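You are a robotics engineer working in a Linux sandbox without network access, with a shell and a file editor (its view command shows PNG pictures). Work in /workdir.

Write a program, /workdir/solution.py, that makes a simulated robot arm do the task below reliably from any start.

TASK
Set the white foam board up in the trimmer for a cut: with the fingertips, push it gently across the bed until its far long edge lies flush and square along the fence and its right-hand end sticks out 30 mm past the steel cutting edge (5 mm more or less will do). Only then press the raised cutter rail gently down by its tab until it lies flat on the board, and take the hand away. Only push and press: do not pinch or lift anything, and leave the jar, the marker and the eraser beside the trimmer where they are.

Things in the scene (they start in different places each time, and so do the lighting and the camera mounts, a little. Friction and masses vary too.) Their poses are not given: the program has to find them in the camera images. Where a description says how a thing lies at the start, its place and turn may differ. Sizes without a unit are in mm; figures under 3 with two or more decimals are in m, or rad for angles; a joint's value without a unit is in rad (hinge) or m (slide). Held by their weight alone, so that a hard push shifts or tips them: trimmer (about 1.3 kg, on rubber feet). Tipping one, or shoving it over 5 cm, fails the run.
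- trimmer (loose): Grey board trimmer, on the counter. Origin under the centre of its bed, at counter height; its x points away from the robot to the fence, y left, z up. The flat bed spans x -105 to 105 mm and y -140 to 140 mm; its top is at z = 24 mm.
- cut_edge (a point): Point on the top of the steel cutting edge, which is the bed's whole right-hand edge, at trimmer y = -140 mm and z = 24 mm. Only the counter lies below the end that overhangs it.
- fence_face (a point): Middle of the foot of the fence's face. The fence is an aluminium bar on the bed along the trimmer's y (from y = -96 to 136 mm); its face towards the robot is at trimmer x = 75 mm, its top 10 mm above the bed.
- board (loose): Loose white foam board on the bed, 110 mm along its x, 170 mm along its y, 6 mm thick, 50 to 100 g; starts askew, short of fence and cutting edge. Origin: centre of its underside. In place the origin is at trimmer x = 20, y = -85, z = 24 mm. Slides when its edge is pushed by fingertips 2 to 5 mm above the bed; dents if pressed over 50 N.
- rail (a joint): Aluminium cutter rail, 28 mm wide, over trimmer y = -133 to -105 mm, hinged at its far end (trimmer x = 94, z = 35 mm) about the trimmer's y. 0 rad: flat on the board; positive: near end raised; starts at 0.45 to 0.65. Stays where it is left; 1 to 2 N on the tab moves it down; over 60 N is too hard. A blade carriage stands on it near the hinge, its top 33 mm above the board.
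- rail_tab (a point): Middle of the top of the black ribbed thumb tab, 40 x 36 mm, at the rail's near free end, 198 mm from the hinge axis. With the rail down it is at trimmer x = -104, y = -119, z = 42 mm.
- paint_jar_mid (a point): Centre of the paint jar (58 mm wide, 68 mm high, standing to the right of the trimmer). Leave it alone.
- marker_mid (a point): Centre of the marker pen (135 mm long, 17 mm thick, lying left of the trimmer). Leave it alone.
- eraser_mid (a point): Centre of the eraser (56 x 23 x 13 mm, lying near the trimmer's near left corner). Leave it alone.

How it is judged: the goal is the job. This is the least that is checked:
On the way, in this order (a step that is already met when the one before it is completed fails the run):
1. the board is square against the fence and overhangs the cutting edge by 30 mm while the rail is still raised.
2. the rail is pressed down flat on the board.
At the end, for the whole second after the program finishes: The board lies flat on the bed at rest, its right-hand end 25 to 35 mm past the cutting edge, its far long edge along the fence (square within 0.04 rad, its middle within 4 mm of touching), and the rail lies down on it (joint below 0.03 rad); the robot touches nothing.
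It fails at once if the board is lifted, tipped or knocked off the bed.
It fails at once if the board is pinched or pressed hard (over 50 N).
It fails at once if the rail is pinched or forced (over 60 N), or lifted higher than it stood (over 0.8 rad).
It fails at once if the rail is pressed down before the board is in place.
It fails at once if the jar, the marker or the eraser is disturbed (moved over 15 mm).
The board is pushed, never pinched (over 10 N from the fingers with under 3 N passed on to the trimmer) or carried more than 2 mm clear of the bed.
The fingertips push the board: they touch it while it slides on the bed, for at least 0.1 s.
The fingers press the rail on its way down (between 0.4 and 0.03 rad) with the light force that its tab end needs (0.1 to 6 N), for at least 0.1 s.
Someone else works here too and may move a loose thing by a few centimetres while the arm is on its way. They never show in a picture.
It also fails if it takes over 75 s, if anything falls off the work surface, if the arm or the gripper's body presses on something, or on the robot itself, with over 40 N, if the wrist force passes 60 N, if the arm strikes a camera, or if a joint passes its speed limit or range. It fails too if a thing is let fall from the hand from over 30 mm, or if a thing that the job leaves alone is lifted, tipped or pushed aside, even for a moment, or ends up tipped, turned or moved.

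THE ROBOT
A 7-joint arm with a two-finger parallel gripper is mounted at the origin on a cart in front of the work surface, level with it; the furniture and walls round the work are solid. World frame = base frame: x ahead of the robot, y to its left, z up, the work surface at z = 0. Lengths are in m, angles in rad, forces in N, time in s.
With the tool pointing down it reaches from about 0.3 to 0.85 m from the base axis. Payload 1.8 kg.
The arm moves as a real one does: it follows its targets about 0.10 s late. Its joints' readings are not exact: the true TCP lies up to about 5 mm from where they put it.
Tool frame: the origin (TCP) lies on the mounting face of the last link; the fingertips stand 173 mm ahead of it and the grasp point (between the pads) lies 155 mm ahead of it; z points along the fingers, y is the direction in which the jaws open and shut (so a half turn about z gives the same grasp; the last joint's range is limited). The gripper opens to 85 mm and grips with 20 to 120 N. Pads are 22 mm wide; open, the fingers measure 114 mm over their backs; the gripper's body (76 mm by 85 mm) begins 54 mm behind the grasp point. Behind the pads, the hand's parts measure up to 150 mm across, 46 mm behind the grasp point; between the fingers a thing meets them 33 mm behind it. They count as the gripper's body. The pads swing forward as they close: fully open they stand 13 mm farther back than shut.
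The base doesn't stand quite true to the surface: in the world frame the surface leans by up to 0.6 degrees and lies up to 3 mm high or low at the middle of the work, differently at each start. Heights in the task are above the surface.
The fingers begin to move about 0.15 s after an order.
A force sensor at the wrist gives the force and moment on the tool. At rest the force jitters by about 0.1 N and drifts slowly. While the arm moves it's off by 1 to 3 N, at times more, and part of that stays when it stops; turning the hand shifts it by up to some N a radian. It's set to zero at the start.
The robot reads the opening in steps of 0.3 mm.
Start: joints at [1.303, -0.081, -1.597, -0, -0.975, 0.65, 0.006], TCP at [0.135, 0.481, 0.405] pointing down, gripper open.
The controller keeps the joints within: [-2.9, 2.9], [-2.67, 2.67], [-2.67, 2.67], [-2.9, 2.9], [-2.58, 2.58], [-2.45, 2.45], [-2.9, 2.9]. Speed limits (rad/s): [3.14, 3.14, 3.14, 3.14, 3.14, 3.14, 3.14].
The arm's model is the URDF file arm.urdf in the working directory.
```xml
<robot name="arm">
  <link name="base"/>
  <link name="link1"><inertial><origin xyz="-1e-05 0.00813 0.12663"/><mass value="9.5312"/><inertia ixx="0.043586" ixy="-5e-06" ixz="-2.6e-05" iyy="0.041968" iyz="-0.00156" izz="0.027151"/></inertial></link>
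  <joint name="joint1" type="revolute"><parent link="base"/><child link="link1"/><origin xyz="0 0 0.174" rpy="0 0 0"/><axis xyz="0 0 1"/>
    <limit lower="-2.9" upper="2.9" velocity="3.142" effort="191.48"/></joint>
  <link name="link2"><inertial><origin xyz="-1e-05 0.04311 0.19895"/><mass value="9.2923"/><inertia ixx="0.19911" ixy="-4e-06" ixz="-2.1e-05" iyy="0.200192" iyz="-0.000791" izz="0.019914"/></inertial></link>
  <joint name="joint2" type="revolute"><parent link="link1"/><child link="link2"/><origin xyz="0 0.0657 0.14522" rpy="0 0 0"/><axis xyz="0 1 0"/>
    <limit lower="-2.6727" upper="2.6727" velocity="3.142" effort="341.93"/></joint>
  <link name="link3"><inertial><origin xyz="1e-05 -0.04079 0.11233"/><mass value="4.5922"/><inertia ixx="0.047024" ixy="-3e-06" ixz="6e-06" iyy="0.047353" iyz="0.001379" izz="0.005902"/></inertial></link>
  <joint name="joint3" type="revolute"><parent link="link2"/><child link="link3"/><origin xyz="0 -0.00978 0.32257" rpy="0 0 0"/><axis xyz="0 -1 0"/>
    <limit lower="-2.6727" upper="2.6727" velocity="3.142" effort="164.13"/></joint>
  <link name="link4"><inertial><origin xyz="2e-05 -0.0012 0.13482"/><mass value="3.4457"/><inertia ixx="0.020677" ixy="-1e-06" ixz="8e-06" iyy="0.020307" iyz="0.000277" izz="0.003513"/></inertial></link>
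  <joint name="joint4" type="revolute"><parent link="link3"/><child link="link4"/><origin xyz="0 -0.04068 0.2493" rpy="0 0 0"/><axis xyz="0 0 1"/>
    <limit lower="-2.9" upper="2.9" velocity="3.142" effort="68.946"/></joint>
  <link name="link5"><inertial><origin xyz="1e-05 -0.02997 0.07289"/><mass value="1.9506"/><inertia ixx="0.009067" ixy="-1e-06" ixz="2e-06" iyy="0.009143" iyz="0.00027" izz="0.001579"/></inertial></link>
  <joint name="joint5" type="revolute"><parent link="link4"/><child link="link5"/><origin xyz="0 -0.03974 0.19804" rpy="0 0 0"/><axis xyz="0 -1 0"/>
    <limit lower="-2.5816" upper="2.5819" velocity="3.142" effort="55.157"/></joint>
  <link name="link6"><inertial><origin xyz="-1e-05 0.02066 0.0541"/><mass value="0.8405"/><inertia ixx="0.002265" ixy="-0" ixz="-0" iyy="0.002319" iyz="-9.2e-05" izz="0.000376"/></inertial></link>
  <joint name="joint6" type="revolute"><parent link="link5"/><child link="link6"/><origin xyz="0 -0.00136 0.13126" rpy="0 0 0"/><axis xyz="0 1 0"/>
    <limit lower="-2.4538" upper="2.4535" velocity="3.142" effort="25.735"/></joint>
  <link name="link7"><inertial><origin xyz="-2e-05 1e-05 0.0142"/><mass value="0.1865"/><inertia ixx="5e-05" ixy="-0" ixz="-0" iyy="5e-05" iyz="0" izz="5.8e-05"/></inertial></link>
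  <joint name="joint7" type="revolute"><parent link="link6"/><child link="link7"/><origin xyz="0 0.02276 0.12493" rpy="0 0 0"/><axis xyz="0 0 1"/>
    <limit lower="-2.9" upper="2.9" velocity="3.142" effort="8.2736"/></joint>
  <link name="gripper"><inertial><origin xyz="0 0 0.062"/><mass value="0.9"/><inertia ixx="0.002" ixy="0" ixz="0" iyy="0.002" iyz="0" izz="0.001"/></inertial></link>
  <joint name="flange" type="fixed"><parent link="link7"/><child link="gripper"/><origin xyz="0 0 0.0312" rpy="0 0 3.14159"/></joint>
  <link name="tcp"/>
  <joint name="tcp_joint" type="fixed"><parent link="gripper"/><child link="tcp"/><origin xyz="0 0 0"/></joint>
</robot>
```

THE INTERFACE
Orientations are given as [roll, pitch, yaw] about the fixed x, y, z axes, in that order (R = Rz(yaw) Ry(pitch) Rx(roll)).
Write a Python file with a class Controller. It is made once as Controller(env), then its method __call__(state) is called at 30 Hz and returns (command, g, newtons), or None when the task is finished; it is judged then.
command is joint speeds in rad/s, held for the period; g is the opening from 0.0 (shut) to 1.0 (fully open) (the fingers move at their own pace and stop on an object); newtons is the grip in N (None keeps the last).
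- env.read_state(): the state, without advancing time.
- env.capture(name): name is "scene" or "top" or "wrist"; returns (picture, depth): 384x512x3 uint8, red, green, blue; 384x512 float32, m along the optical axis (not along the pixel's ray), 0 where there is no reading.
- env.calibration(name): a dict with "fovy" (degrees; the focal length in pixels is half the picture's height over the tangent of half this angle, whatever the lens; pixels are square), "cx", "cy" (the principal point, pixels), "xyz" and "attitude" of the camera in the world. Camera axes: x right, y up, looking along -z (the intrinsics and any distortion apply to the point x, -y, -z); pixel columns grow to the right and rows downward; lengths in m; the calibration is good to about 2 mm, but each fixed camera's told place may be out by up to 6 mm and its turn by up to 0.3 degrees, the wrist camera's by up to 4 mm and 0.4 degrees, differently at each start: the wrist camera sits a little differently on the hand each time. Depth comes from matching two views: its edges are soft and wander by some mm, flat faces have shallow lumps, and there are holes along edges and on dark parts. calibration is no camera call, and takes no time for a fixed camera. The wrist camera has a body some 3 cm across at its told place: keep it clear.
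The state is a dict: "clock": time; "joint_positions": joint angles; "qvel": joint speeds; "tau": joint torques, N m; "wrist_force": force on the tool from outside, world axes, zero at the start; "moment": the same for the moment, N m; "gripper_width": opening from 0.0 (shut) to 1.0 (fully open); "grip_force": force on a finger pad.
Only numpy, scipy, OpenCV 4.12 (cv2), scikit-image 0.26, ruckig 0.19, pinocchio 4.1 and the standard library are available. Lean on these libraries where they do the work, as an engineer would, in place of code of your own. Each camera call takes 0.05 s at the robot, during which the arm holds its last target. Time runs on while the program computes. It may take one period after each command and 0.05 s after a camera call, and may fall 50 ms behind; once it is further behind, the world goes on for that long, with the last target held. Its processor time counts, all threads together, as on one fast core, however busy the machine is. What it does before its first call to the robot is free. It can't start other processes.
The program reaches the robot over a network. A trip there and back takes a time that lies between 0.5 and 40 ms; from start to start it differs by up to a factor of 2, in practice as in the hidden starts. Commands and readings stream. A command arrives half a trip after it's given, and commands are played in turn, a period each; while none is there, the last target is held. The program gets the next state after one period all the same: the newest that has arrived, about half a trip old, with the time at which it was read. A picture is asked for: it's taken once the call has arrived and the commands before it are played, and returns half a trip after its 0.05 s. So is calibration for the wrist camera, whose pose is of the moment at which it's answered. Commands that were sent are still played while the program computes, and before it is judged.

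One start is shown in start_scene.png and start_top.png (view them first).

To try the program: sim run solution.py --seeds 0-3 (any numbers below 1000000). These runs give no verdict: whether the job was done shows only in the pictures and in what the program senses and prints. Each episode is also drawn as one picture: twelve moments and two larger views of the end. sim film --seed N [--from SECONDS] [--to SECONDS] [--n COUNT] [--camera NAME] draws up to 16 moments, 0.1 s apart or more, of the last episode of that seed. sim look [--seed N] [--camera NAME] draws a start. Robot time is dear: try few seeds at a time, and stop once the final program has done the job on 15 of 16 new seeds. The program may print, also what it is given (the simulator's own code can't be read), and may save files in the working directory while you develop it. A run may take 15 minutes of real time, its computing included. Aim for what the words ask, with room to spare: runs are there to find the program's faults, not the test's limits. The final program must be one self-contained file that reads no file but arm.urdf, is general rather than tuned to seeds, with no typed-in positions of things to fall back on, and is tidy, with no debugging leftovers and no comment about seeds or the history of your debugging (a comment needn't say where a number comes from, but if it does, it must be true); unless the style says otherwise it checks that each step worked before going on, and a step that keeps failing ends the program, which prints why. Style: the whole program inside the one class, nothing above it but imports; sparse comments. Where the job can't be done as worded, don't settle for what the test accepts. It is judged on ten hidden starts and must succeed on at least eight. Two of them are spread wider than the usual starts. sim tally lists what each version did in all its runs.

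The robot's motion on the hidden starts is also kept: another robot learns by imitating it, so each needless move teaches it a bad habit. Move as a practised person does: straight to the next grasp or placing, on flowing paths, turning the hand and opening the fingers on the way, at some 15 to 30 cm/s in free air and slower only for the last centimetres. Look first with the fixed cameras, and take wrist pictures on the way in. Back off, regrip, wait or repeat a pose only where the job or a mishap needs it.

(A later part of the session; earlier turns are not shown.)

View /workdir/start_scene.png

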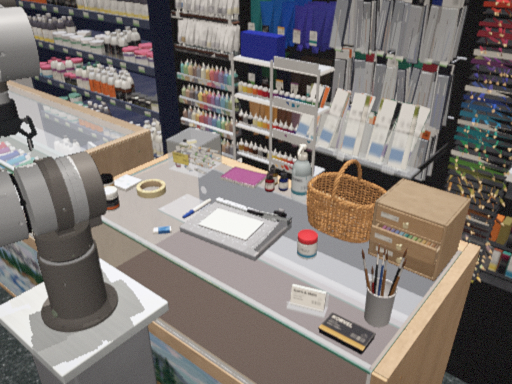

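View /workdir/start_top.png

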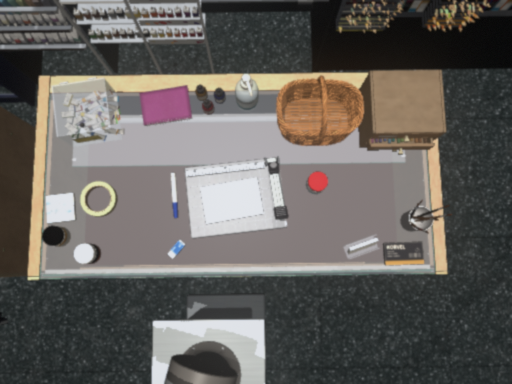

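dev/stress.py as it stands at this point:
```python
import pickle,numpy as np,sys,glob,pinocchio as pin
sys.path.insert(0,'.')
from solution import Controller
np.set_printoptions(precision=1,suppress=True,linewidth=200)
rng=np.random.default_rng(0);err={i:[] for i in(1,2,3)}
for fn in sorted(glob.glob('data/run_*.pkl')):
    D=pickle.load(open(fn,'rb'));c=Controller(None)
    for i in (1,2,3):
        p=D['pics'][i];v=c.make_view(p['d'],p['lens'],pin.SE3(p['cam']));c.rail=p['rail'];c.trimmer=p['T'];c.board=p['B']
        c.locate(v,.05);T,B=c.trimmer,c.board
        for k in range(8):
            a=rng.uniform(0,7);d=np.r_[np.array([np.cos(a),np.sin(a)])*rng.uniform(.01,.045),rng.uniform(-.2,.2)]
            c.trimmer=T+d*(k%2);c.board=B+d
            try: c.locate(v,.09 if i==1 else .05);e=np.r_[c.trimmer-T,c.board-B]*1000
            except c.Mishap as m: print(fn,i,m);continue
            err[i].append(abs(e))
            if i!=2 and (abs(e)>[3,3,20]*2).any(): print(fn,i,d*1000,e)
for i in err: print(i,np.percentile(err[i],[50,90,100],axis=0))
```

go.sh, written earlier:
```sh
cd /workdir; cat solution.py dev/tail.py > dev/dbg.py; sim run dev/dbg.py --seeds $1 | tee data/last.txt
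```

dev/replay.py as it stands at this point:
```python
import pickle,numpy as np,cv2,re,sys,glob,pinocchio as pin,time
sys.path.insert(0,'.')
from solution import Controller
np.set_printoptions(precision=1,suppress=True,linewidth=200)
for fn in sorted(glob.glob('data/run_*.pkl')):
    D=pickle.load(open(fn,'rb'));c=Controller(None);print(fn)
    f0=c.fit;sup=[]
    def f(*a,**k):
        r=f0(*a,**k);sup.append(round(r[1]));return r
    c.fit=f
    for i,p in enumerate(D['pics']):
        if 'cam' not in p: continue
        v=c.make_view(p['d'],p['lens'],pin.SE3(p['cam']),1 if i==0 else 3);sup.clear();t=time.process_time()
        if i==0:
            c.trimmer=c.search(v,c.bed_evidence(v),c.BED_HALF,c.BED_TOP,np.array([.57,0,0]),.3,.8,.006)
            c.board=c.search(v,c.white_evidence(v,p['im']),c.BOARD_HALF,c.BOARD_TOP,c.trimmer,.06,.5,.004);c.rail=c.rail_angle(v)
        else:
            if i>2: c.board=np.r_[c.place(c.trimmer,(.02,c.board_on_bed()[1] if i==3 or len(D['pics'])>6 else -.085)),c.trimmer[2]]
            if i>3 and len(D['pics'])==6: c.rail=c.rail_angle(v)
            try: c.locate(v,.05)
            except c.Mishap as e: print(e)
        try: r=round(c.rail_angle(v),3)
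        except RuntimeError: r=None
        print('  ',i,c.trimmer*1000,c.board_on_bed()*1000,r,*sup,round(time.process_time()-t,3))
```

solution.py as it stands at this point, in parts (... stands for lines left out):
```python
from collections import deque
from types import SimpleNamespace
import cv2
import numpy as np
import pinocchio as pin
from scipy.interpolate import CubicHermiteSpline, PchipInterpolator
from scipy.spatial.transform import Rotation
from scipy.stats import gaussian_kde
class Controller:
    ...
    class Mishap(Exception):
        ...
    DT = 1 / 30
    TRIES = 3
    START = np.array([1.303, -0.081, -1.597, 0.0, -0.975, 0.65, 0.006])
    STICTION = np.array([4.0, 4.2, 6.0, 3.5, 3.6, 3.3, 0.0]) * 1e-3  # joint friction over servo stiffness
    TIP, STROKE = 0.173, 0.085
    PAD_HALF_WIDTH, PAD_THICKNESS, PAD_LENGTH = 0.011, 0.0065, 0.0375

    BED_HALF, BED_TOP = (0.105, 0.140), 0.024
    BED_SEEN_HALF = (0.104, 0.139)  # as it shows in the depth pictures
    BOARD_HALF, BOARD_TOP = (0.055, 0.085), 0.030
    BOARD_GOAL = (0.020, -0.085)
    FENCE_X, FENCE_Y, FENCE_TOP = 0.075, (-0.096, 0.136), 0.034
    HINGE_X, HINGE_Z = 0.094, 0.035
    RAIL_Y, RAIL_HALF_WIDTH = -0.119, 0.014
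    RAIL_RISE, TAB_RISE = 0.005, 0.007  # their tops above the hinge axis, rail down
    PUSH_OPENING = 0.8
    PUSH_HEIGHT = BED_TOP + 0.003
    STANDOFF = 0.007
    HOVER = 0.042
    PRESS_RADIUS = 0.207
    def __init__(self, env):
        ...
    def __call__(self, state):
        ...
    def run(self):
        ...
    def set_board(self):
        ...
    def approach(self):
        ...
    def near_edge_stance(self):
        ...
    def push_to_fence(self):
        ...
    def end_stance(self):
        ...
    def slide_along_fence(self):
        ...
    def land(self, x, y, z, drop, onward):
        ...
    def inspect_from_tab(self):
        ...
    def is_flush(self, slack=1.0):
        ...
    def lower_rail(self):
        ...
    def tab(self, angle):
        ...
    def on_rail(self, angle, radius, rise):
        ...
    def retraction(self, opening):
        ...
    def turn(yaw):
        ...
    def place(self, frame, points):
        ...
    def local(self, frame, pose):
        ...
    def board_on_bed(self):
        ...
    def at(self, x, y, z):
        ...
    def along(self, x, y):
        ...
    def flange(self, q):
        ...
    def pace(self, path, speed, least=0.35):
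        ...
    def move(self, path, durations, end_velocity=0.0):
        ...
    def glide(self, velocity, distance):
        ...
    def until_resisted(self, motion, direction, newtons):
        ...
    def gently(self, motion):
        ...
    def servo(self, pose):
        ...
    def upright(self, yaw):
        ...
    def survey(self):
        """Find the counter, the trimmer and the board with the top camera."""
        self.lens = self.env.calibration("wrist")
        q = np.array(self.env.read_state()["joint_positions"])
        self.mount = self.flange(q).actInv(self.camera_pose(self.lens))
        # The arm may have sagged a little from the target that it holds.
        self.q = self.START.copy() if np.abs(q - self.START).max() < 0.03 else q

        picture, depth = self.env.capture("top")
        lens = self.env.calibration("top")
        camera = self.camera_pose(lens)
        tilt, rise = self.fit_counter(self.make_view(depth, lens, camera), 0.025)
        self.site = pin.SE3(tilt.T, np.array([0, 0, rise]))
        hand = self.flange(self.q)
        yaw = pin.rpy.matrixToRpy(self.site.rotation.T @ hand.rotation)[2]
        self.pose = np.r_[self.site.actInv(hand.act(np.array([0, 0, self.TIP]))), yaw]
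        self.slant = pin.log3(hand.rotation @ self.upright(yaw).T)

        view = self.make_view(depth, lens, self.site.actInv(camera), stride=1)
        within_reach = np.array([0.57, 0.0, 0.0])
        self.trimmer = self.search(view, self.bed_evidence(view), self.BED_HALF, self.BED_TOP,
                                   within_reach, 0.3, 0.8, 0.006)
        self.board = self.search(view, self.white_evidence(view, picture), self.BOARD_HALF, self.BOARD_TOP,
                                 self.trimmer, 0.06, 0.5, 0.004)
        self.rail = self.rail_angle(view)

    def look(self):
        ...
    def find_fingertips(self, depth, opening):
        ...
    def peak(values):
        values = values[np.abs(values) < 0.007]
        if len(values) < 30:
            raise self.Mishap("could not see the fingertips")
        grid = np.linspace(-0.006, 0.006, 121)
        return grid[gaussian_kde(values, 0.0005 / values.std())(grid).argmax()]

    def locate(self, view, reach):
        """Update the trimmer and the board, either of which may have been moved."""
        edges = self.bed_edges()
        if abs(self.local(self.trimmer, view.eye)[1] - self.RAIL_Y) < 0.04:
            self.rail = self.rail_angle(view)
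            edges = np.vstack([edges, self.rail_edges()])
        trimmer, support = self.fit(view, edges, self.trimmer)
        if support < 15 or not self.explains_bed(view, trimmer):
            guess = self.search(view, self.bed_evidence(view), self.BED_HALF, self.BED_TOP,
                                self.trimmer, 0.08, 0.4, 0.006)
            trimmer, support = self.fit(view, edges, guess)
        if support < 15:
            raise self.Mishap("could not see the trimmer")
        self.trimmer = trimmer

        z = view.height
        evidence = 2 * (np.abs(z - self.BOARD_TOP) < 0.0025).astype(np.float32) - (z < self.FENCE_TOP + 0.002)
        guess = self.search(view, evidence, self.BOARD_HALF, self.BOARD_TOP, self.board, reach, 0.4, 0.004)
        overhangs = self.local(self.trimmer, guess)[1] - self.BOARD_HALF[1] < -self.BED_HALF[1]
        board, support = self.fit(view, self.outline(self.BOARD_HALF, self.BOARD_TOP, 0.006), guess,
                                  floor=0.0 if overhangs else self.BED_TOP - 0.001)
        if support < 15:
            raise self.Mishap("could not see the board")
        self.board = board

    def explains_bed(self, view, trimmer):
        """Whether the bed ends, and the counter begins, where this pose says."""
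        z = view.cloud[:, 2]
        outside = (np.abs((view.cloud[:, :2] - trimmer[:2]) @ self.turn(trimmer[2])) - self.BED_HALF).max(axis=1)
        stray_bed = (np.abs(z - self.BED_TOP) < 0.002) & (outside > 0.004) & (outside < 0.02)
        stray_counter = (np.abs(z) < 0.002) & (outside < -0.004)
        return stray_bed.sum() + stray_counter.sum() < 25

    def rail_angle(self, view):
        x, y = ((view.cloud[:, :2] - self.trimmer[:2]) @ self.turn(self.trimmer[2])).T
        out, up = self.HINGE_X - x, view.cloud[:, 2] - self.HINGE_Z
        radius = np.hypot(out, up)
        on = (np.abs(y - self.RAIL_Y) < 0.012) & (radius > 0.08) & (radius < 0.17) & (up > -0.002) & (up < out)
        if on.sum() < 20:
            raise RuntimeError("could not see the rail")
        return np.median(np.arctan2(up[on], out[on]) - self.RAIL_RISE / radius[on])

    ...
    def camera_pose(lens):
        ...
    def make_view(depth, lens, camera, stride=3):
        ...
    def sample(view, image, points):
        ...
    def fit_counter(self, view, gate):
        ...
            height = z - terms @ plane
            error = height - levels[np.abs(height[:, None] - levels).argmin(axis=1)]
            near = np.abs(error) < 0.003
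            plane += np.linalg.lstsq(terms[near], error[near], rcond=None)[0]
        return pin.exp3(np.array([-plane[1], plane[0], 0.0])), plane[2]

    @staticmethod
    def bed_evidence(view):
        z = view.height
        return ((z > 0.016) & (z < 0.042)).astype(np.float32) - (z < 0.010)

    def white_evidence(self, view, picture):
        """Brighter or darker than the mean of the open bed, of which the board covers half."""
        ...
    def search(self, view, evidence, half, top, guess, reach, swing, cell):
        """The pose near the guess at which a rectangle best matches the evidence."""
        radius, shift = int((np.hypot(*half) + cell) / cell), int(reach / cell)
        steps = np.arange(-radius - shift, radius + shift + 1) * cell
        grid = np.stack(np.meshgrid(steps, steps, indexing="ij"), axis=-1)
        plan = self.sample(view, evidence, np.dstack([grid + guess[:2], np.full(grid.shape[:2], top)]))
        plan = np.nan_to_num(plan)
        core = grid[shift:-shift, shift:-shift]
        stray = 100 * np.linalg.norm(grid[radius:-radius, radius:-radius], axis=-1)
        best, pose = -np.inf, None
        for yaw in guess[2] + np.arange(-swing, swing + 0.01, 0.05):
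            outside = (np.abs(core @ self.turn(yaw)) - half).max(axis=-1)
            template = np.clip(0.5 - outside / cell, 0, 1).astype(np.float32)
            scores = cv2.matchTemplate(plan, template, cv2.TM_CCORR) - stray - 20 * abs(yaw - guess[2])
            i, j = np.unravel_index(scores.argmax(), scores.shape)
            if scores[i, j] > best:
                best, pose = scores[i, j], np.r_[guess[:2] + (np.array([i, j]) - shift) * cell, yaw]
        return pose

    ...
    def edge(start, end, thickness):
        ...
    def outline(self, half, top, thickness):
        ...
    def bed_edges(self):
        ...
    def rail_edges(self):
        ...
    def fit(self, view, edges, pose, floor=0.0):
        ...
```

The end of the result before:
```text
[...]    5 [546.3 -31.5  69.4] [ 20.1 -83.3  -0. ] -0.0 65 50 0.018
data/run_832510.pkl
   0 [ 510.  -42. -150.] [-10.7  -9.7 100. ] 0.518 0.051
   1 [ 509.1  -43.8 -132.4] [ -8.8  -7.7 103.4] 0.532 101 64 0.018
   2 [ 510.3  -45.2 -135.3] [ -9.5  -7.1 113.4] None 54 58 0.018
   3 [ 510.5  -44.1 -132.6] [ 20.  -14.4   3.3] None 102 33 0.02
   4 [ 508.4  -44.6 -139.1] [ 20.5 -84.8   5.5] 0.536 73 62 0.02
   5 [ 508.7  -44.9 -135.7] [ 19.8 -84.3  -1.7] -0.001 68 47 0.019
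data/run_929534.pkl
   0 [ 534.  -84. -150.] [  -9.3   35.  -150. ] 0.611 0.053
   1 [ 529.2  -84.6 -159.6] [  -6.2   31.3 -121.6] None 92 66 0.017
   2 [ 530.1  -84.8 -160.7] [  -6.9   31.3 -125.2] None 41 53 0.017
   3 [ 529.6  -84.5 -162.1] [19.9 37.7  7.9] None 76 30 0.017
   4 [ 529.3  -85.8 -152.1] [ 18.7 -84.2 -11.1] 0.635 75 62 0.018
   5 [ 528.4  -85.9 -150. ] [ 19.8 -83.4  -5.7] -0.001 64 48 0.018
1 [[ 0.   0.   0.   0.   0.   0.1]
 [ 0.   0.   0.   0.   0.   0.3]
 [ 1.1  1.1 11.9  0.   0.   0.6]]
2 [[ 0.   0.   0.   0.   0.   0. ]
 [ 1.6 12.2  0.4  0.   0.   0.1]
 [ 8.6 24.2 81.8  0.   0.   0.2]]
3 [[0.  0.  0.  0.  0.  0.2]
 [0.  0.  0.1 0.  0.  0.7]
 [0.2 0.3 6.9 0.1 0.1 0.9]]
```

```bash
cd /workdir; python - <<'E'
s=open('solution.py').read()
def rep(a,b,n=1):
    global s
    assert s.count(a)>=1,a
    s=s.replace(a,b)
a=s.index("    def locate(self");b=s.index("    def rail_angle")
s=s[:a]+'''    def locate(self, view, reach):
        """Update the trimmer and the board, either of which may have been moved."""
        evidence = self.bed_evidence(view, self.BED_TOP + 0.003)
        self.trimmer = self.search(view, evidence, self.BED_HALF, self.BED_TOP, self.trimmer, 0.07, 0.3, 0.006)
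        edges = self.bed_edges()
        if abs(self.local(self.trimmer, view.eye)[1] - self.RAIL_Y) < 0.04:
            self.rail = self.rail_angle(view)
            edges = np.vstack([edges, self.rail_edges()])
        self.trimmer, support = self.fit(view, edges, self.trimmer)
        if support < 15:
            raise self.Mishap("could not see the trimmer")

        z = view.height
        evidence = 2 * (np.abs(z - self.BOARD_TOP) < 0.0025).astype(np.float32) - (z < self.FENCE_TOP + 0.002)
        guess = self.search(view, evidence, self.BOARD_HALF, self.BOARD_TOP, self.board, reach, 0.4, 0.004)
        overhangs = self.local(self.trimmer, guess)[1] - self.BOARD_HALF[1] < -self.BED_HALF[1]
        board, support = self.fit(view, self.outline(self.BOARD_HALF, self.BOARD_TOP, 0.006), guess,
                                  floor=0.0 if overhangs else self.BED_TOP - 0.001)
        if support < 15:
            raise self.Mishap("could not see the board")
        self.board = board

'''+s[b:]
rep("def bed_evidence(view):","def bed_evidence(view, ceiling):")
rep("return ((z > 0.016) & (z < 0.042))","return ((z > 0.016) & (z < ceiling))")
rep("self.trimmer = self.search(view, self.bed_evidence(view), self.BED_HALF","self.trimmer = self.search(view, self.bed_evidence(view, 0.042), self.BED_HALF")
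open('solution.py','w').write(s)
s=open('dev/replay.py').read()
s=s.replace("bed_evidence(v)","bed_evidence(v,.042)")
open('dev/replay.py','w').write(s)
E
OMP_NUM_THREADS=1 python dev/replay.py;OMP_NUM_THREADS=1 python dev/stress.py
```

```text
data/run_268504.pkl
   0 [ 504. -150.    0.] [-24.  28.  50.] 0.605 0.058
   1 [ 511.9 -149.6    9.3] [-24.2  21.9  25.8] 0.593 100 64 0.026
   2 [ 513.3 -149.6    9.6] [-24.8  21.8  32.1] None 49 52 0.026
   3 [ 513.2 -148.4    9.1] [20.4 18.6  0.6] None 48 31 0.026
   4 [ 511.4 -149.2   10.9] [19.6 19.3  2.1] 0.587 143 67 0.025
   5 [ 513.2 -148.5    9.3] [20.3 18.6  6.4] None 49 33 0.024
   6 [ 512.2 -149.4    9.5] [19.2 19.4 -2.9] 0.584 100 66 0.024
   7 [ 513.2 -148.5    9. ] [20.  18.7  5.8] None 49 31 0.025
   8 [ 511.9 -149.3   13.4] [19.1 19.2 -6.8] 0.584 96 67 0.025
   9 [ 513.6 -148.8   12.9] [20.  18.6  3.8] None 49 32 0.024
data/run_346504.pkl
   0 [ 504. -180.  -50.] [-16.   -0.8 100. ] 0.45 0.053
   1 [ 514.7 -175.9  -44.7] [-17.8  -5.2  88.5] 0.473 95 70 0.026
   2 [ 515.3 -176.   -46.9] [-18.1  -4.4  91.7] None 52 55 0.025
   3 [ 516.4 -173.7  -47.2] [ 19.6 -11.5   4.5] None 103 33 0.024
   4 [ 513.8 -176.1  -44.8] [ 19.5 -84.3  -1. ] 0.471 59 56 0.026
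   5 [ 513.4 -176.4  -53.3] [ 20.5 -83.2   8.2] 0.0 65 52 0.026
data/run_631492.pkl
   0 [ 492.  -96. -150.] [  -8.1   27.1 -100. ] 0.507 0.05
   1 [ 489.9  -91.6 -153.4] [ -6.5  26.  -88.9] None 108 65 0.026
   2 [ 494.   -73.3 -151.7] [ -6.9   7.9 -87.3] None 41 53 0.025
   3 [ 490.5  -89.8 -153.9] [20.6 30.1 -0.1] None 79 30 0.024
   4 [ 489.9  -91.8 -147. ] [ 18.6 -83.9  -6.6] 0.586 75 56 0.026
   5 [ 489.5  -92.8 -148.7] [ 19.5 -82.8  -6. ] -0.001 65 50 0.025
data/run_722480.pkl
   0 [480. -18.   0.] [-12.  -8. 150.] 0.602 0.049
   1 [482.3  -7.   14.8] [-10.7 -10.7 156.4] 0.59 98 64 0.026
   2 [484.3  -8.1  14.4] [-11.1  -9.9 160.3] None 54 55 0.026
   3 [484.2  -6.5  14.9] [ 20.  -19.7   8.1] None 103 32 0.025
   4 [482.2  -8.6  14.1] [ 20.4 -85.6   9.9] 0.589 78 62 0.028
   5 [482.6  -9.5  15.3] [ 19.5 -83.5   0.8] 0.0 64 48 0.028
data/run_731540.pkl
   0 [540. -30.  50.] [ -6.6  28.4 100. ] 0.471 0.054
   1 [547.  -30.5  70.4] [ -9.7  32.1 104.9] 0.457 93 67 0.028
   2 [548.1 -30.5  68.2] [-10.2  32.2 110.6] None 44 59 0.027
   3 [548.4 -29.3  69.1] [19.8 25.2  0.6] None 80 32 0.027
   4 [546.6 -30.8  75.4] [ 18.9 -84.   -3. ] 0.454 77 60 0.027
   5 [546.3 -31.5  69.4] [ 20.1 -83.3  -0. ] -0.0 65 50 0.027
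data/run_832510.pkl
   0 [ 510.  -42. -150.] [-10.7  -9.7 100. ] 0.518 0.051
   1 [ 509.1  -43.8 -132.4] [ -8.8  -7.7 103.4] 0.532 101 64 0.027
   2 [ 510.3  -45.2 -135.3] [ -9.5  -7.1 113.4] None 54 58 0.026
   3 [ 510.5  -44.1 -132.6] [ 20.  -14.4   3.4] None 102 33 0.025
   4 [ 508.4  -44.6 -139.1] [ 20.5 -84.8   5.5] 0.536 73 62 0.028
   5 [ 508.7  -44.9 -135.7] [ 19.8 -84.3  -1.7] -0.001 68 47 0.029
data/run_929534.pkl
   0 [ 534.  -84. -150.] [  -9.3   35.  -150. ] 0.611 0.049
   1 [ 529.2  -84.6 -159.6] [  -6.2   31.3 -121.6] None 92 66 0.026
   2 [ 530.1  -84.8 -160.7] [  -6.9   31.3 -125.2] None 41 53 0.026
   3 [ 529.6  -84.5 -162.1] [19.9 37.7  7.9] None 76 30 0.026
   4 [ 529.3  -85.8 -152.1] [ 18.7 -84.2 -11.1] 0.635 75 62 0.028
   5 [ 528.4  -85.9 -150. ] [ 19.8 -83.4  -5.7] -0.001 64 48 0.027
1 [[0.  0.  0.  0.  0.  0.1]
 [0.  0.  0.  0.  0.  0.3]
 [0.  0.  0.  0.  0.  0.6]]
2 [[ 0.   0.   0.   0.   0.   0. ]
 [ 1.1 12.2  0.3  0.   0.   0.1]
 [ 3.9 24.2  0.7  0.   0.   0.2]]
3 [[0.  0.  0.  0.  0.  0.2]
 [0.  0.  0.1 0.  0.  0.7]
 [0.  0.  0.2 0.1 0.1 0.9]]
```

```bash
cd /workdir; python - <<'E'
s=open('solution.py').read()
def rep(a,b,n=1):
    global s
    assert s.count(a)>=1,a
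    s=s.replace(a,b)
rep("""        plan = self.sample(view, evidence, np.dstack([grid + guess[:2], np.full(grid.shape[:2], top)]))
        plan = np.nan_to_num(plan)
""","""        points = np.dstack([self.place(guess, grid), np.full(grid.shape[:2], top)])
        plan = np.nan_to_num(self.sample(view, evidence, points))
""")
rep("for yaw in guess[2] + np.arange(-swing","for yaw in np.arange(-swing")
rep("20 * abs(yaw - guess[2])","20 * abs(yaw)")
rep("np.r_[guess[:2] + (np.array([i, j]) - shift) * cell, yaw]","np.r_[self.place(guess, (np.array([i, j]) - shift) * cell), guess[2] + yaw]")
open('solution.py','w').write(s)
E
OMP_NUM_THREADS=1 python dev/replay.py | grep '^   2';OMP_NUM_THREADS=1 python dev/stress.py; bash dev/go.sh 24,30,31,32,33,34 | grep -v -e drawn -e fingers; python dev/chk.py
```

View /workdir/pics/c.png

```text
   2 [ 513.3 -149.6    9.6] [-24.8  21.8  32.1] None 49 52 0.027
   2 [ 515.3 -176.   -46.9] [-18.1  -4.4  91.7] None 52 55 0.025
   2 [ 491.2  -91.8 -151.6] [ -6.9  26.6 -87.4] None 41 53 0.025
   2 [484.3  -8.1  14.4] [-11.1  -9.9 160.3] None 54 55 0.026
   2 [548.1 -30.5  68.2] [-10.2  32.2 110.6] None 44 59 0.023
   2 [ 510.3  -45.2 -135.3] [ -9.5  -7.1 113.4] None 54 58 0.023
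   2 [ 529.5  -88.3 -160.2] [  -6.9   34.9 -125.7] None 40 53 0.023
1 [[0.  0.  0.  0.  0.  0.1]
 [0.  0.  0.  0.  0.  0.4]
 [0.  0.  0.  0.  0.  0.5]]
2 [[ 0.   0.   0.   0.   0.   0. ]
 [ 1.2 10.7  0.4  0.   0.   0.2]
 [ 3.3 22.1  1.5  0.   0.   0.2]]
3 [[0.  0.  0.  0.  0.  0.1]
 [0.  0.  0.1 0.  0.  0.6]
 [0.  0.  0.3 0.1 0.1 1.1]]
seed 24: ran (16.35 s, 0.05 s of it while the program computed)
  peaks (forces smoothed over 0.04 s; joint_speed as a share of its limit): {'wrist_N': 10.3, 'joint_speed': 0.31}
  printed:
    0.00 top T [ 504. -150.    0.] B [-24.  28.  50.] rail 0.605 zero 0.0 hand [-369.8  627.9 1297. ]
    3.04 wrist T [ 512.  -149.2    8.3] B [-24.   21.6  39.1] rail 0.605 zero 9.0 hand [-117.5   69.6   -2.5] 98 60
    4.06 wrist T [ 513.2 -149.1   12.4] B [-24.7  21.4  29.6] rail 0.605 zero 8.8 hand [-101.1   23.7   -5.1] 47 54
    7.51 wrist T [ 513.3 -148.4    8.9] B [20.6 19.2  0.5] rail 0.605 zero 8.9 hand [  3.3 114.    4.4] 49 32
    11.72 wrist T [ 511.3 -150.    11.5] B [ 19.3 -83.9   2.8] rail 0.585 zero 10.0 hand [ -52.2 -111.9   -3.6] 78 57
    14.88 wrist T [ 511.3 -150.9    7.7] B [ 19.7 -82.7  -9.4] rail -0.001 zero 10.1 hand [-100.4 -118.9    4.1] 65 48
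    data/run_268504.pkl
seed 30: ran (16.0 s, 0.06 s of it while the program computed)
  peaks (forces smoothed over 0.04 s; joint_speed as a share of its limit): {'wrist_N': 11.22, 'joint_speed': 0.3}
  printed:
    0.00 top T [ 486. -120.   50.] B [   0.   28. -150.] rail 0.488 zero 0.0 hand [-321.2  611.  1247.1]
    2.91 wrist T [ 496.6 -115.3   43.5] B [  -3.9   26.6 -132.9] rail 0.488 zero 5.8 hand [-102.5   63.3   10.6] 96 62
    3.91 wrist T [ 497.8 -115.3   43.5] B [  -4.3   26.3 -124.3] rail 0.488 zero 6.3 hand [-85.2  27.5  -0.2] 44 52
    6.94 wrist T [ 498.4 -113.5   42.4] B [19.5 32.6  8.2] rail 0.488 zero 5.9 hand [  3.8 119.1   2.3] 81 32
    11.68 wrist T [ 495.4 -116.1   38.3] B [ 20.6 -83.2   7. ] rail 0.518 zero 5.9 hand [ -65.2 -112.9    3.2] 75 63
    14.55 wrist T [ 495.8 -117.3   38.6] B [ 20.6 -82.1  -0. ] rail -0.001 zero 6.0 hand [-101.4 -118.4   -0.5] 64 49
    data/run_916486.pkl
seed 31: ran (15.66 s, 0.06 s of it while the program computed)
  peaks (forces smoothed over 0.04 s; joint_speed as a share of its limit): {'wrist_N': 9.58, 'joint_speed': 0.27}
  printed:
    0.00 top T [564. -90.   0.] B [  -4.   -8. -100.] rail 0.589 zero 0.0 hand [-426.3  571.1 1297.1]
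    3.12 wrist T [560.8 -91.1  -9.3] B [  -5.4  -12.  -103.7] rail 0.589 zero -1.1 hand [-87.5  32.6  14.3] 110 68
    4.20 wrist T [561.3 -90.9 -11.3] B [ -6.2 -11.7 -99.8] rail 0.589 zero -1.7 hand [-84.1 -11.2   1.8] 48 54
    7.35 wrist T [560.7 -89.3 -10. ] B [20.7 -7.1 -6.7] rail 0.589 zero -1.3 hand [ 5.2 80.8 -0.2] 60 28
    11.16 wrist T [560.4 -90.2  -8.9] B [ 20.3 -84.5   2. ] rail 0.642 zero -0.6 hand [ -56.3 -113.9   -2.1] 82 61
    14.20 wrist T [560.2 -90.8  -0.8] B [ 19.4 -84.6 -13.2] rail -0.001 zero -0.3 hand [-101.3 -117.5   -8.1] 69 47
    data/run_378564.pkl
seed 32: ran (16.02 s, 0.06 s of it while the program computed)
  peaks (forces smoothed over 0.04 s; joint_speed as a share of its limit): {'wrist_N': 12.26, 'joint_speed': 0.3}
  printed:
    0.00 top T [ 456. -114. -100.] B [ -8.  32. 100.] rail 0.626 zero 0.0 hand [-378.4  559.8 1397. ]
    2.78 wrist T [ 456.  -122.9  -71.9] B [-6.2 31.3 55.6] rail 0.626 zero -0.0 hand [-95.4  83.1 -21.9] 95 66
    3.86 wrist T [ 457.5 -127.5  -72.4] B [-6.2 35.4 58.4] rail 0.626 zero -0.4 hand [-84.3  37.1  -1.2] 38 54
    6.90 wrist T [ 456.7 -121.6  -74.9] B [20.4 27.1  0.9] rail 0.626 zero -0.7 hand [  5.1 123.6   3.1] 77 31
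    11.28 wrist T [ 456.1 -124.2  -79.1] B [ 20.5 -83.6   6. ] rail 0.611 zero 0.6 hand [ -50.9 -111.9    3.2] 108 66
    14.56 wrist T [ 456.3 -124.9  -68.5] B [ 19.6 -82.9  -7.3] rail -0.002 zero 0.9 hand [-102.4 -117.7  -10.6] 68 50
    data/run_848456.pkl
seed 33: ran (15.12 s, 0.05 s of it while the program computed)
  peaks (forces smoothed over 0.04 s; joint_speed as a share of its limit): {'wrist_N': 9.92, 'joint_speed': 0.28}
  printed:
    0.00 top T [ 474.  -84. -100.] B [-8.  8. -0.] rail 0.454 zero 0.0 hand [-396.8  521.9 1397. ]
    2.80 wrist T [475.9 -80.  -96.5] B [-7.7  2.6 10.1] rail 0.454 zero 0.9 hand [-94.2  45.7   1.3] 100 65
    3.83 wrist T [ 477.   -80.9 -100.5] B [-7.6  3.7 16.1] rail 0.454 zero 1.4 hand [-83.2   4.    3.3] 38 58
    6.90 wrist T [477.2 -78.3 -94.4] B [19.4  0.5  8.3] rail 0.454 zero 1.1 hand [ 5.5 95.7 -5.2] 59 27
    10.84 wrist T [ 476.2  -80.7 -101. ] B [ 20.  -83.9  -0.4] rail 0.483 zero 1.4 hand [ -70.5 -112.8    5.7] 76 59
    13.68 wrist T [475.8 -81.9 -95.6] B [ 19.5 -83.   -9.2] rail -0.001 zero 1.4 hand [-101.4 -117.9   -5.6] 65 46
    data/run_718474.pkl
seed 34: ran (15.8 s, 0.06 s of it while the program computed)
  peaks (forces smoothed over 0.04 s; joint_speed as a share of its limit): {'wrist_N': 11.1, 'joint_speed': 0.26}
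  printed:
    0.00 top T [558. -36.  50.] B [ -16.    4. -100.] rail 0.543 zero 0.0 hand [-399.2  531.8 1247.1]
    2.85 wrist T [564.  -29.   66.5] B [-16.    4.9 -82.2] rail 0.543 zero 11.6 hand [-110.    41.   -10.7] 105 68
    3.83 wrist T [564.8 -29.   65.9] B [-16.3   5.2 -82.6] rail 0.543 zero 11.4 hand [-94.7   5.9  -0.8] 44 53
    7.18 wrist T [564.9 -27.4  67.6] B [19.7  8.9  5.7] rail 0.543 zero 11.9 hand [ 4.  96.7 -0.4] 98 33
    11.27 wrist T [563.5 -29.7  61.8] B [ 20.  -84.1   2.4] rail 0.545 zero 11.2 hand [ -60.  -112.     4.8] 72 61
    14.32 wrist T [563.3 -30.4  66.6] B [ 19.8 -83.4  -3.9] rail 0.0 zero 11.5 hand [-101.2 -118.5   -5. ] 63 52
    data/run_712558.pkl
6 run
   24 overhang 28.3 (cut -138.8 len 169.3) gap 0.3 yaw 0.002 rail -0.001 tip 2.7..4.0 Fx -3.1 Fz 11.1 t 14.9 pics 6
   30 overhang 27.8 (cut -139.2 len 169.9) gap 0.7 yaw 0.002 rail -0.001 tip 2.7..4.0 Fx -3.0 Fz 12.0 t 14.6 pics 6
   31 overhang 30.0 (cut -138.8 len 169.2) gap 2.9 yaw -0.009 rail -0.001 tip 2.6..4.0 Fx -4.1 Fz 10.7 t 14.2 pics 6
   32 overhang 28.6 (cut -138.7 len 168.8) gap 0.4 yaw -0.006 rail -0.002 tip 2.6..4.5 Fx -4.6 Fz 12.8 t 14.6 pics 6
   33 overhang 29.3 (cut -138.3 len 169.6) gap 0.5 yaw -0.006 rail -0.001 tip 2.7..3.9 Fx -4.1 Fz 12.1 t 13.7 pics 6
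   34 overhang 29.6 (cut -138.5 len 169.8) gap 0.4 yaw -0.001 rail 0.000 tip 2.6..4.7 Fx -4.4 Fz 11.8 t 14.3 pics 6
```

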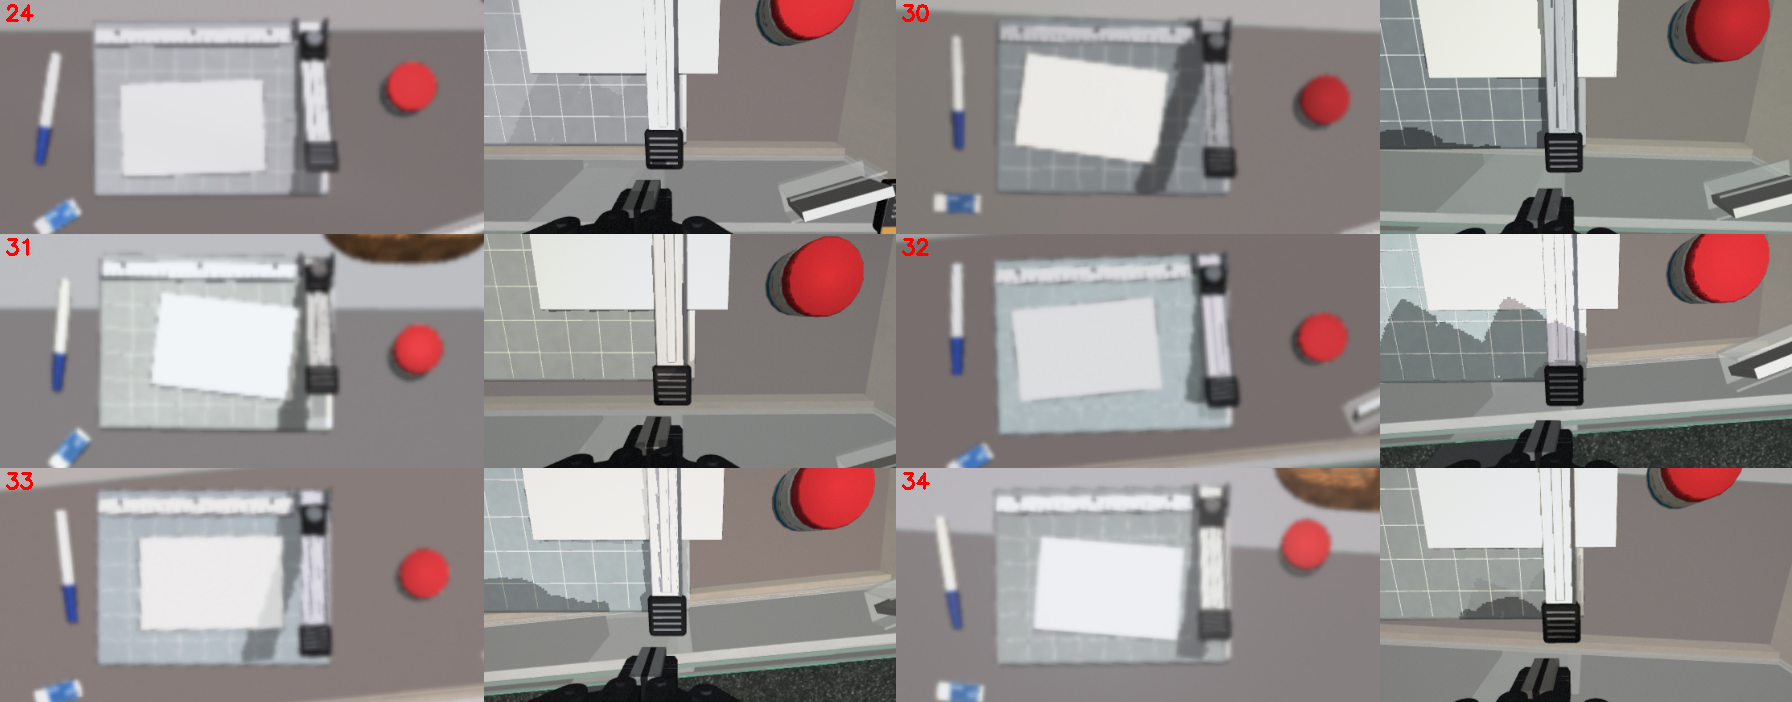

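```bash
cd /workdir; sed -i 's/BED_SEEN_HALF = (0.104, 0.139)/BED_SEEN_HALF = (0.104, 0.140)/; s/within_reach, 0.3, 0.8/within_reach, 0.36, 0.8/' solution.py
cat > dev/fault.py <<'E'


_Dbg=Controller
class Controller(_Dbg):
    n=0
    def locate(s,v,r):
        super().locate(v,r);s.n+=1
        if FAULT=='p1' and s.n==1: d=np.array([.03,-.025,.15]);s.board=s.board+d;s.trimmer=s.trimmer+d*[1,1,.5]
        if FAULT=='p2' and s.n==2: s.board=s.board+np.r_[s.along(.025,0)[:2],0]
        if FAULT=='p4' and s.n==3: s.board=s.board+np.r_[s.along(0,-.025)[:2],0]
        if FAULT=='short' and s.n==1: s.lead+=.006
        if FAULT=='fence' and s.n==2: s.trimmer=s.trimmer+np.r_[s.along(.012,0)[:2],0]
        if FAULT=='gap' and s.n==2: s.trimmer=s.trimmer-np.r_[s.along(.016,0)[:2],0]
    def until_resisted(s,*a):
        r=yield from super().until_resisted(*a)
        return r or (FAULT=='gap' and s.n==2)
    def is_flush(s,slack=1.):
        return super().is_flush(slack) or (FAULT=='gap' and s.n==3)
E
: > data/all.txt; i=40; for f in p1 p2 p4 short fence gap; do (cat solution.py dev/tail.py; echo "FAULT='$f'"; cat dev/fault.py) > dev/dbg.py; echo "== $f"; sim run dev/dbg.py --seeds $i | tee -a data/all.txt | grep -v -e drawn -e fingers -e printed -e '1 run'; i=$((i+1)); done; python dev/chk.py data/all.txt
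```

```text
== p1
seed 40: ran (16.97 s, 0.05 s of it while the program computed)
  peaks (forces smoothed over 0.04 s; joint_speed as a share of its limit): {'wrist_N': 11.97, 'joint_speed': 0.24}
    0.00 top T [ 552.  -42. -150.] B [  -4.   32. -100.] rail 0.512 zero 0.0 hand [-492.6  452.1 1447.1]
    2.73 wrist T [594.7 -55.8 -93.4] B [-3.5 29.6 20.1] rail 0.512 zero 4.3 hand [-132.4   87.4  -49.2] 106 63
    3.88 wrist T [ 566.3  -30.9 -164.6] B [ -6.4  28.8 -56.4] rail 0.512 zero 5.1 hand [-50.1   4.8  68.5] 27 57
    8.08 wrist T [ 565.9  -30.6 -170. ] B [19.6 32.4  7.9] rail 0.512 zero 5.1 hand [  3.3 122.7   7. ] 82 33
    12.56 wrist T [ 563.9  -32.2 -169.6] B [ 19.4 -85.5  -8.9] rail 0.562 zero 4.5 hand [ -64.3 -112.7   -1.6] 78 61
    15.51 wrist T [ 563.7  -32.3 -165.5] B [ 20.1 -84.3 -12.3] rail -0.0 zero 4.7 hand [-101.1 -118.7   -4. ] 65 46
    data/run_427552.pkl
== p2
seed 41: ran (18.68 s, 0.05 s of it while the program computed)
  peaks (forces smoothed over 0.04 s; joint_speed as a share of its limit): {'wrist_N': 13.87, 'joint_speed': 0.25}
    0.00 top T [528.  30. 100.] B [ 0.  0. 50.] rail 0.527 zero 0.0 hand [-346.8  485.5 1197. ]
    2.58 wrist T [538.4  27.  129.8] B [-3.   3.  38.5] rail 0.527 zero 1.7 hand [-95.4  47.7 -24. ] 99 63
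    3.63 wrist T [539.5  27.1 135.6] B [21.7  3.3 32.3] rail 0.527 zero 1.7 hand [-79.8   4.5  -7.6] 34 54
    Mishap: the fingertips met [-2.  1. 14.] N
    Mishap: could not see the board
    5.81 wrist T [540.3  28.6 133.9] B [20.7  2.  34. ] rail 0.527 zero 1.2 hand [-56.3   2.8   2. ] 54 4
    6.26 wrist T [539.6  27.2 136.7] B [-2.5  3.4 37.8] rail 0.527 zero 2.6 hand [-57.5   4.3  -1.9] 85 106
    7.28 wrist T [539.4  27.2 133.8] B [-2.5  3.5 43.8] rail 0.527 zero 1.9 hand [-76.9   3.2   2.5] 30 55
    10.25 wrist T [539.   28.7 135.9] B [20.8  1.  -5.5] rail 0.527 zero 1.5 hand [ 4.8 96.  -1.1] 58 31
    14.20 wrist T [537.9  27.4 136.6] B [ 19.2 -85.2  -0.7] rail 0.507 zero 2.4 hand [ -63.4 -113.6   -1.5] 77 62
    17.22 wrist T [537.6  26.7 140.4] B [ 19.4 -83.5  -1.9] rail -0.001 zero 2.7 hand [-100.8 -118.2   -4. ] 66 50
    data/run_172528.pkl
== p4
seed 42: ran (19.47 s)
  peaks (forces smoothed over 0.04 s; joint_speed as a share of its limit): {'wrist_N': 14.6, 'joint_speed': 0.28}
    0.00 top T [516. -78. 100.] B [-16.  36.  50.] rail 0.433 zero 0.0 hand [-326.   589.7 1197. ]
    2.73 wrist T [514.3 -70.   83.9] B [-16.3  32.   90.3] rail 0.433 zero 0.2 hand [-103.1   67.6   21. ] 97 67
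    3.77 wrist T [515.5 -69.9  85.4] B [-17.   32.5  93.5] rail 0.433 zero 0.1 hand [-95.1  33.1  -1.2] 46 55
    7.16 wrist T [515.8 -67.8  85.9] B [20.4  1.3  7.4] rail 0.433 zero 0.8 hand [  3.9 124.4   0.6] 79 34
    Mishap: the fingertips met [-2. -1. 10.] N
    9.64 wrist T [512.9 -71.   85.8] B [20.  26.9 -2.4] rail 0.433 zero 2.4 hand [-43.7  48.5   0.1] 130 69
    10.79 wrist T [515.2 -68.8  86.9] B [20.4 26.3  9.5] rail 0.433 zero 1.1 hand [  0.6 119.1   0.1] 49 35
    15.20 wrist T [513.4 -69.7  87.8] B [ 19.2 -85.4  -1.5] rail 0.466 zero 0.8 hand [ -73.2 -113.8   -1.6] 73 58
    18.01 wrist T [512.8 -71.   88.6] B [ 20.4 -83.5  -1.9] rail 0.0 zero 1.0 hand [-100.1 -117.9   -0.4] 65 46
    data/run_590516.pkl
== short
seed 43: ran (20.28 s)
  peaks (forces smoothed over 0.04 s; joint_speed as a share of its limit): {'wrist_N': 11.22, 'joint_speed': 0.28}
    0.00 top T [546. -96. 150.] B [  -4.    0. -100.] rail 0.537 zero 0.0 hand [-322.4  625.9 1147.1]
    3.02 wrist T [552.6 -94.  135.2] B [ -7.9  -3.3 -76.6] rail 0.537 zero 2.7 hand [-98.   39.   18.8] 101 69
    4.06 wrist T [553.4 -93.5 137.6] B [ -7.6  -3.9 -74.4] rail 0.537 zero 2.3 hand [-86.   -2.3  -2.1] 43 53
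    7.23 wrist T [553.5 -92.8 137.3] B [20.   0.5  0.2] rail 0.537 zero 2.0 hand [ 4.2 95.3  1.4] 57 31
    Mishap: the board does not overhang enough
    11.18 wrist T [552.2 -94.  137.5] B [ 19.7 -79.   -7.1] rail 0.526 zero 2.4 hand [ -61.6 -113.6   -1.1] 77 62
    12.03 wrist T [552.9 -94.9 136.3] B [ 19.6 -77.3   4.5] rail 0.526 zero 2.6 hand [-59.4 -13.5   0.7] 87 49
    13.07 wrist T [553.4 -93.2 140.1] B [ 19.9 -78.6  -5.1] rail 0.526 zero 1.6 hand [-0.8 20.  -3.2] 48 32
    15.82 wrist T [552.1 -93.9 138. ] B [ 19.3 -85.3   5.1] rail 0.525 zero 2.4 hand [ -63.  -114.6    1.1] 77 62
    18.82 wrist T [552.7 -95.3 139.1] B [ 19.5 -84.1   4. ] rail -0.0 zero 2.6 hand [-101.6 -118.1   -1.4] 66 48
    data/run_543546.pkl
== fence
seed 44: ran (16.33 s)
  peaks (forces smoothed over 0.04 s; joint_speed as a share of its limit): {'wrist_N': 10.18, 'joint_speed': 0.27}
    0.00 top T [498.   0. 200.] B [-12.  32. -50.] rail 0.59 zero 0.0 hand [-259.4  540.9 1097. ]
    2.41 wrist T [496.4   6.5 190. ] B [-14.7  26.1 -60.1] rail 0.59 zero 2.5 hand [-97.5  64.6  14.4] 110 65
    3.45 wrist T [509.4   9.  193. ] B [-27.3  26.6 -54.5] rail 0.59 zero 3.0 hand [-104.2   27.2   -2.9] 46 52
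    Mishap: the fingertips met [-5. -2.  5.] N
    6.15 wrist T [496.2   6.8 189.9] B [19.5 28.2  4.5] rail 0.59 zero 3.4 hand [-83.8  25.    2.9] 105 63
    7.45 wrist T [497.9   7.6 193.9] B [19.4 27.6 -1.2] rail 0.59 zero 2.6 hand [ -2.5 122.5  -3.9] 49 35
    11.82 wrist T [496.9   6.9 192. ] B [ 19.8 -85.   -2. ] rail 0.576 zero 3.2 hand [ -55.5 -114.8    0.8] 76 61
    14.88 wrist T [496.1   6.  199.4] B [ 19.2 -84.1  -0.9] rail -0.001 zero 3.4 hand [-100.9 -118.2   -8.2] 68 50
    data/run_701498.pkl
== gap
seed 45: ran (23.88 s, 0.06 s of it while the program computed)
  peaks (forces smoothed over 0.04 s; joint_speed as a share of its limit): {'wrist_N': 9.11, 'joint_speed': 0.32}
    0.00 top T [ 486. -150.  100.] B [-32.  36.  50.] rail 0.532 zero 0.0 hand [-289.1  657.1 1197.1]
    2.98 wrist T [ 480.6 -143.9  127.6] B [-30.5  36.4  36.8] rail 0.532 zero 6.4 hand [-111.1   76.   -23.5] 89 65
    4.00 wrist T [ 466.  -145.8  128.5] B [-15.2  36.7  42. ] rail 0.532 zero 5.8 hand [-90.9  37.7  -2.5] 51 60
    7.42 wrist T [ 481.8 -141.2  130.3] B [ 8.4 33.3  1. ] rail 0.532 zero 6.2 hand [-12.2 127.8  -0.8] 51 59
    Mishap: the board has left the fence
    12.30 wrist T [ 480.6 -144.2  123.8] B [ 13.4 -83.7   8.6] rail 0.52 zero 6.4 hand [ -61.4 -112.1    5.8] 76 59
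    13.15 wrist T [ 481.1 -144.4  131.5] B [ 12.2 -81.5  -9.3] rail 0.52 zero 6.3 hand [-65.5 -14.1  -8.3] 97 53
    14.17 wrist T [ 482.  -142.2  132.1] B [ 12.1 -84.6  -2.8] rail 0.52 zero 5.7 hand [-62.6 -13.6  -1.4] 31 50
    16.68 wrist T [ 481.7 -142.1  128.6] B [ 20.  -84.7   4.3] rail 0.52 zero 6.3 hand [ 4.5 13.3  4. ] 107 32
    19.40 wrist T [ 481.4 -144.1  130.4] B [ 18.9 -84.5   0.9] rail 0.521 zero 6.3 hand [ -64.8 -112.5   -2.6] 76 60
    22.42 wrist T [ 480.3 -144.8  127.7] B [ 20.1 -83.4   2.5] rail 0.0 zero 6.8 hand [ -99.7 -119.5    2.2] 68 50
    data/run_360486.pkl
   40 overhang 30.6 (cut -138.2 len 169.9) gap -0.1 yaw -0.005 rail -0.000 tip 2.5..4.0 Fx -4.5 Fz 12.3 t 15.5 pics 6
   41 overhang 29.9 (cut -138.2 len 169.1) gap 0.6 yaw -0.006 rail -0.001 tip 2.5..4.0 Fx -3.6 Fz 16.1 t 17.2 pics 9
   42 overhang 29.9 (cut -138.4 len 169.3) gap 0.8 yaw -0.001 rail 0.000 tip 2.6..3.9 Fx -4.1 Fz 15.9 t 18.0 pics 8
   43 overhang 29.9 (cut -139.0 len 169.6) gap 0.7 yaw 0.006 rail -0.000 tip 2.5..4.3 Fx -3.8 Fz 11.9 t 18.8 pics 9
   44 overhang 30.2 (cut -138.5 len 169.6) gap 0.4 yaw -0.007 rail -0.001 tip 2.4..4.6 Fx -7.5 Fz 11.7 t 14.9 pics 7
   45 overhang 28.8 (cut -139.0 len 169.0) gap 0.8 yaw 0.006 rail 0.000 tip 2.6..4.1 Fx -3.9 Fz 10.1 t 22.4 pics 10
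```

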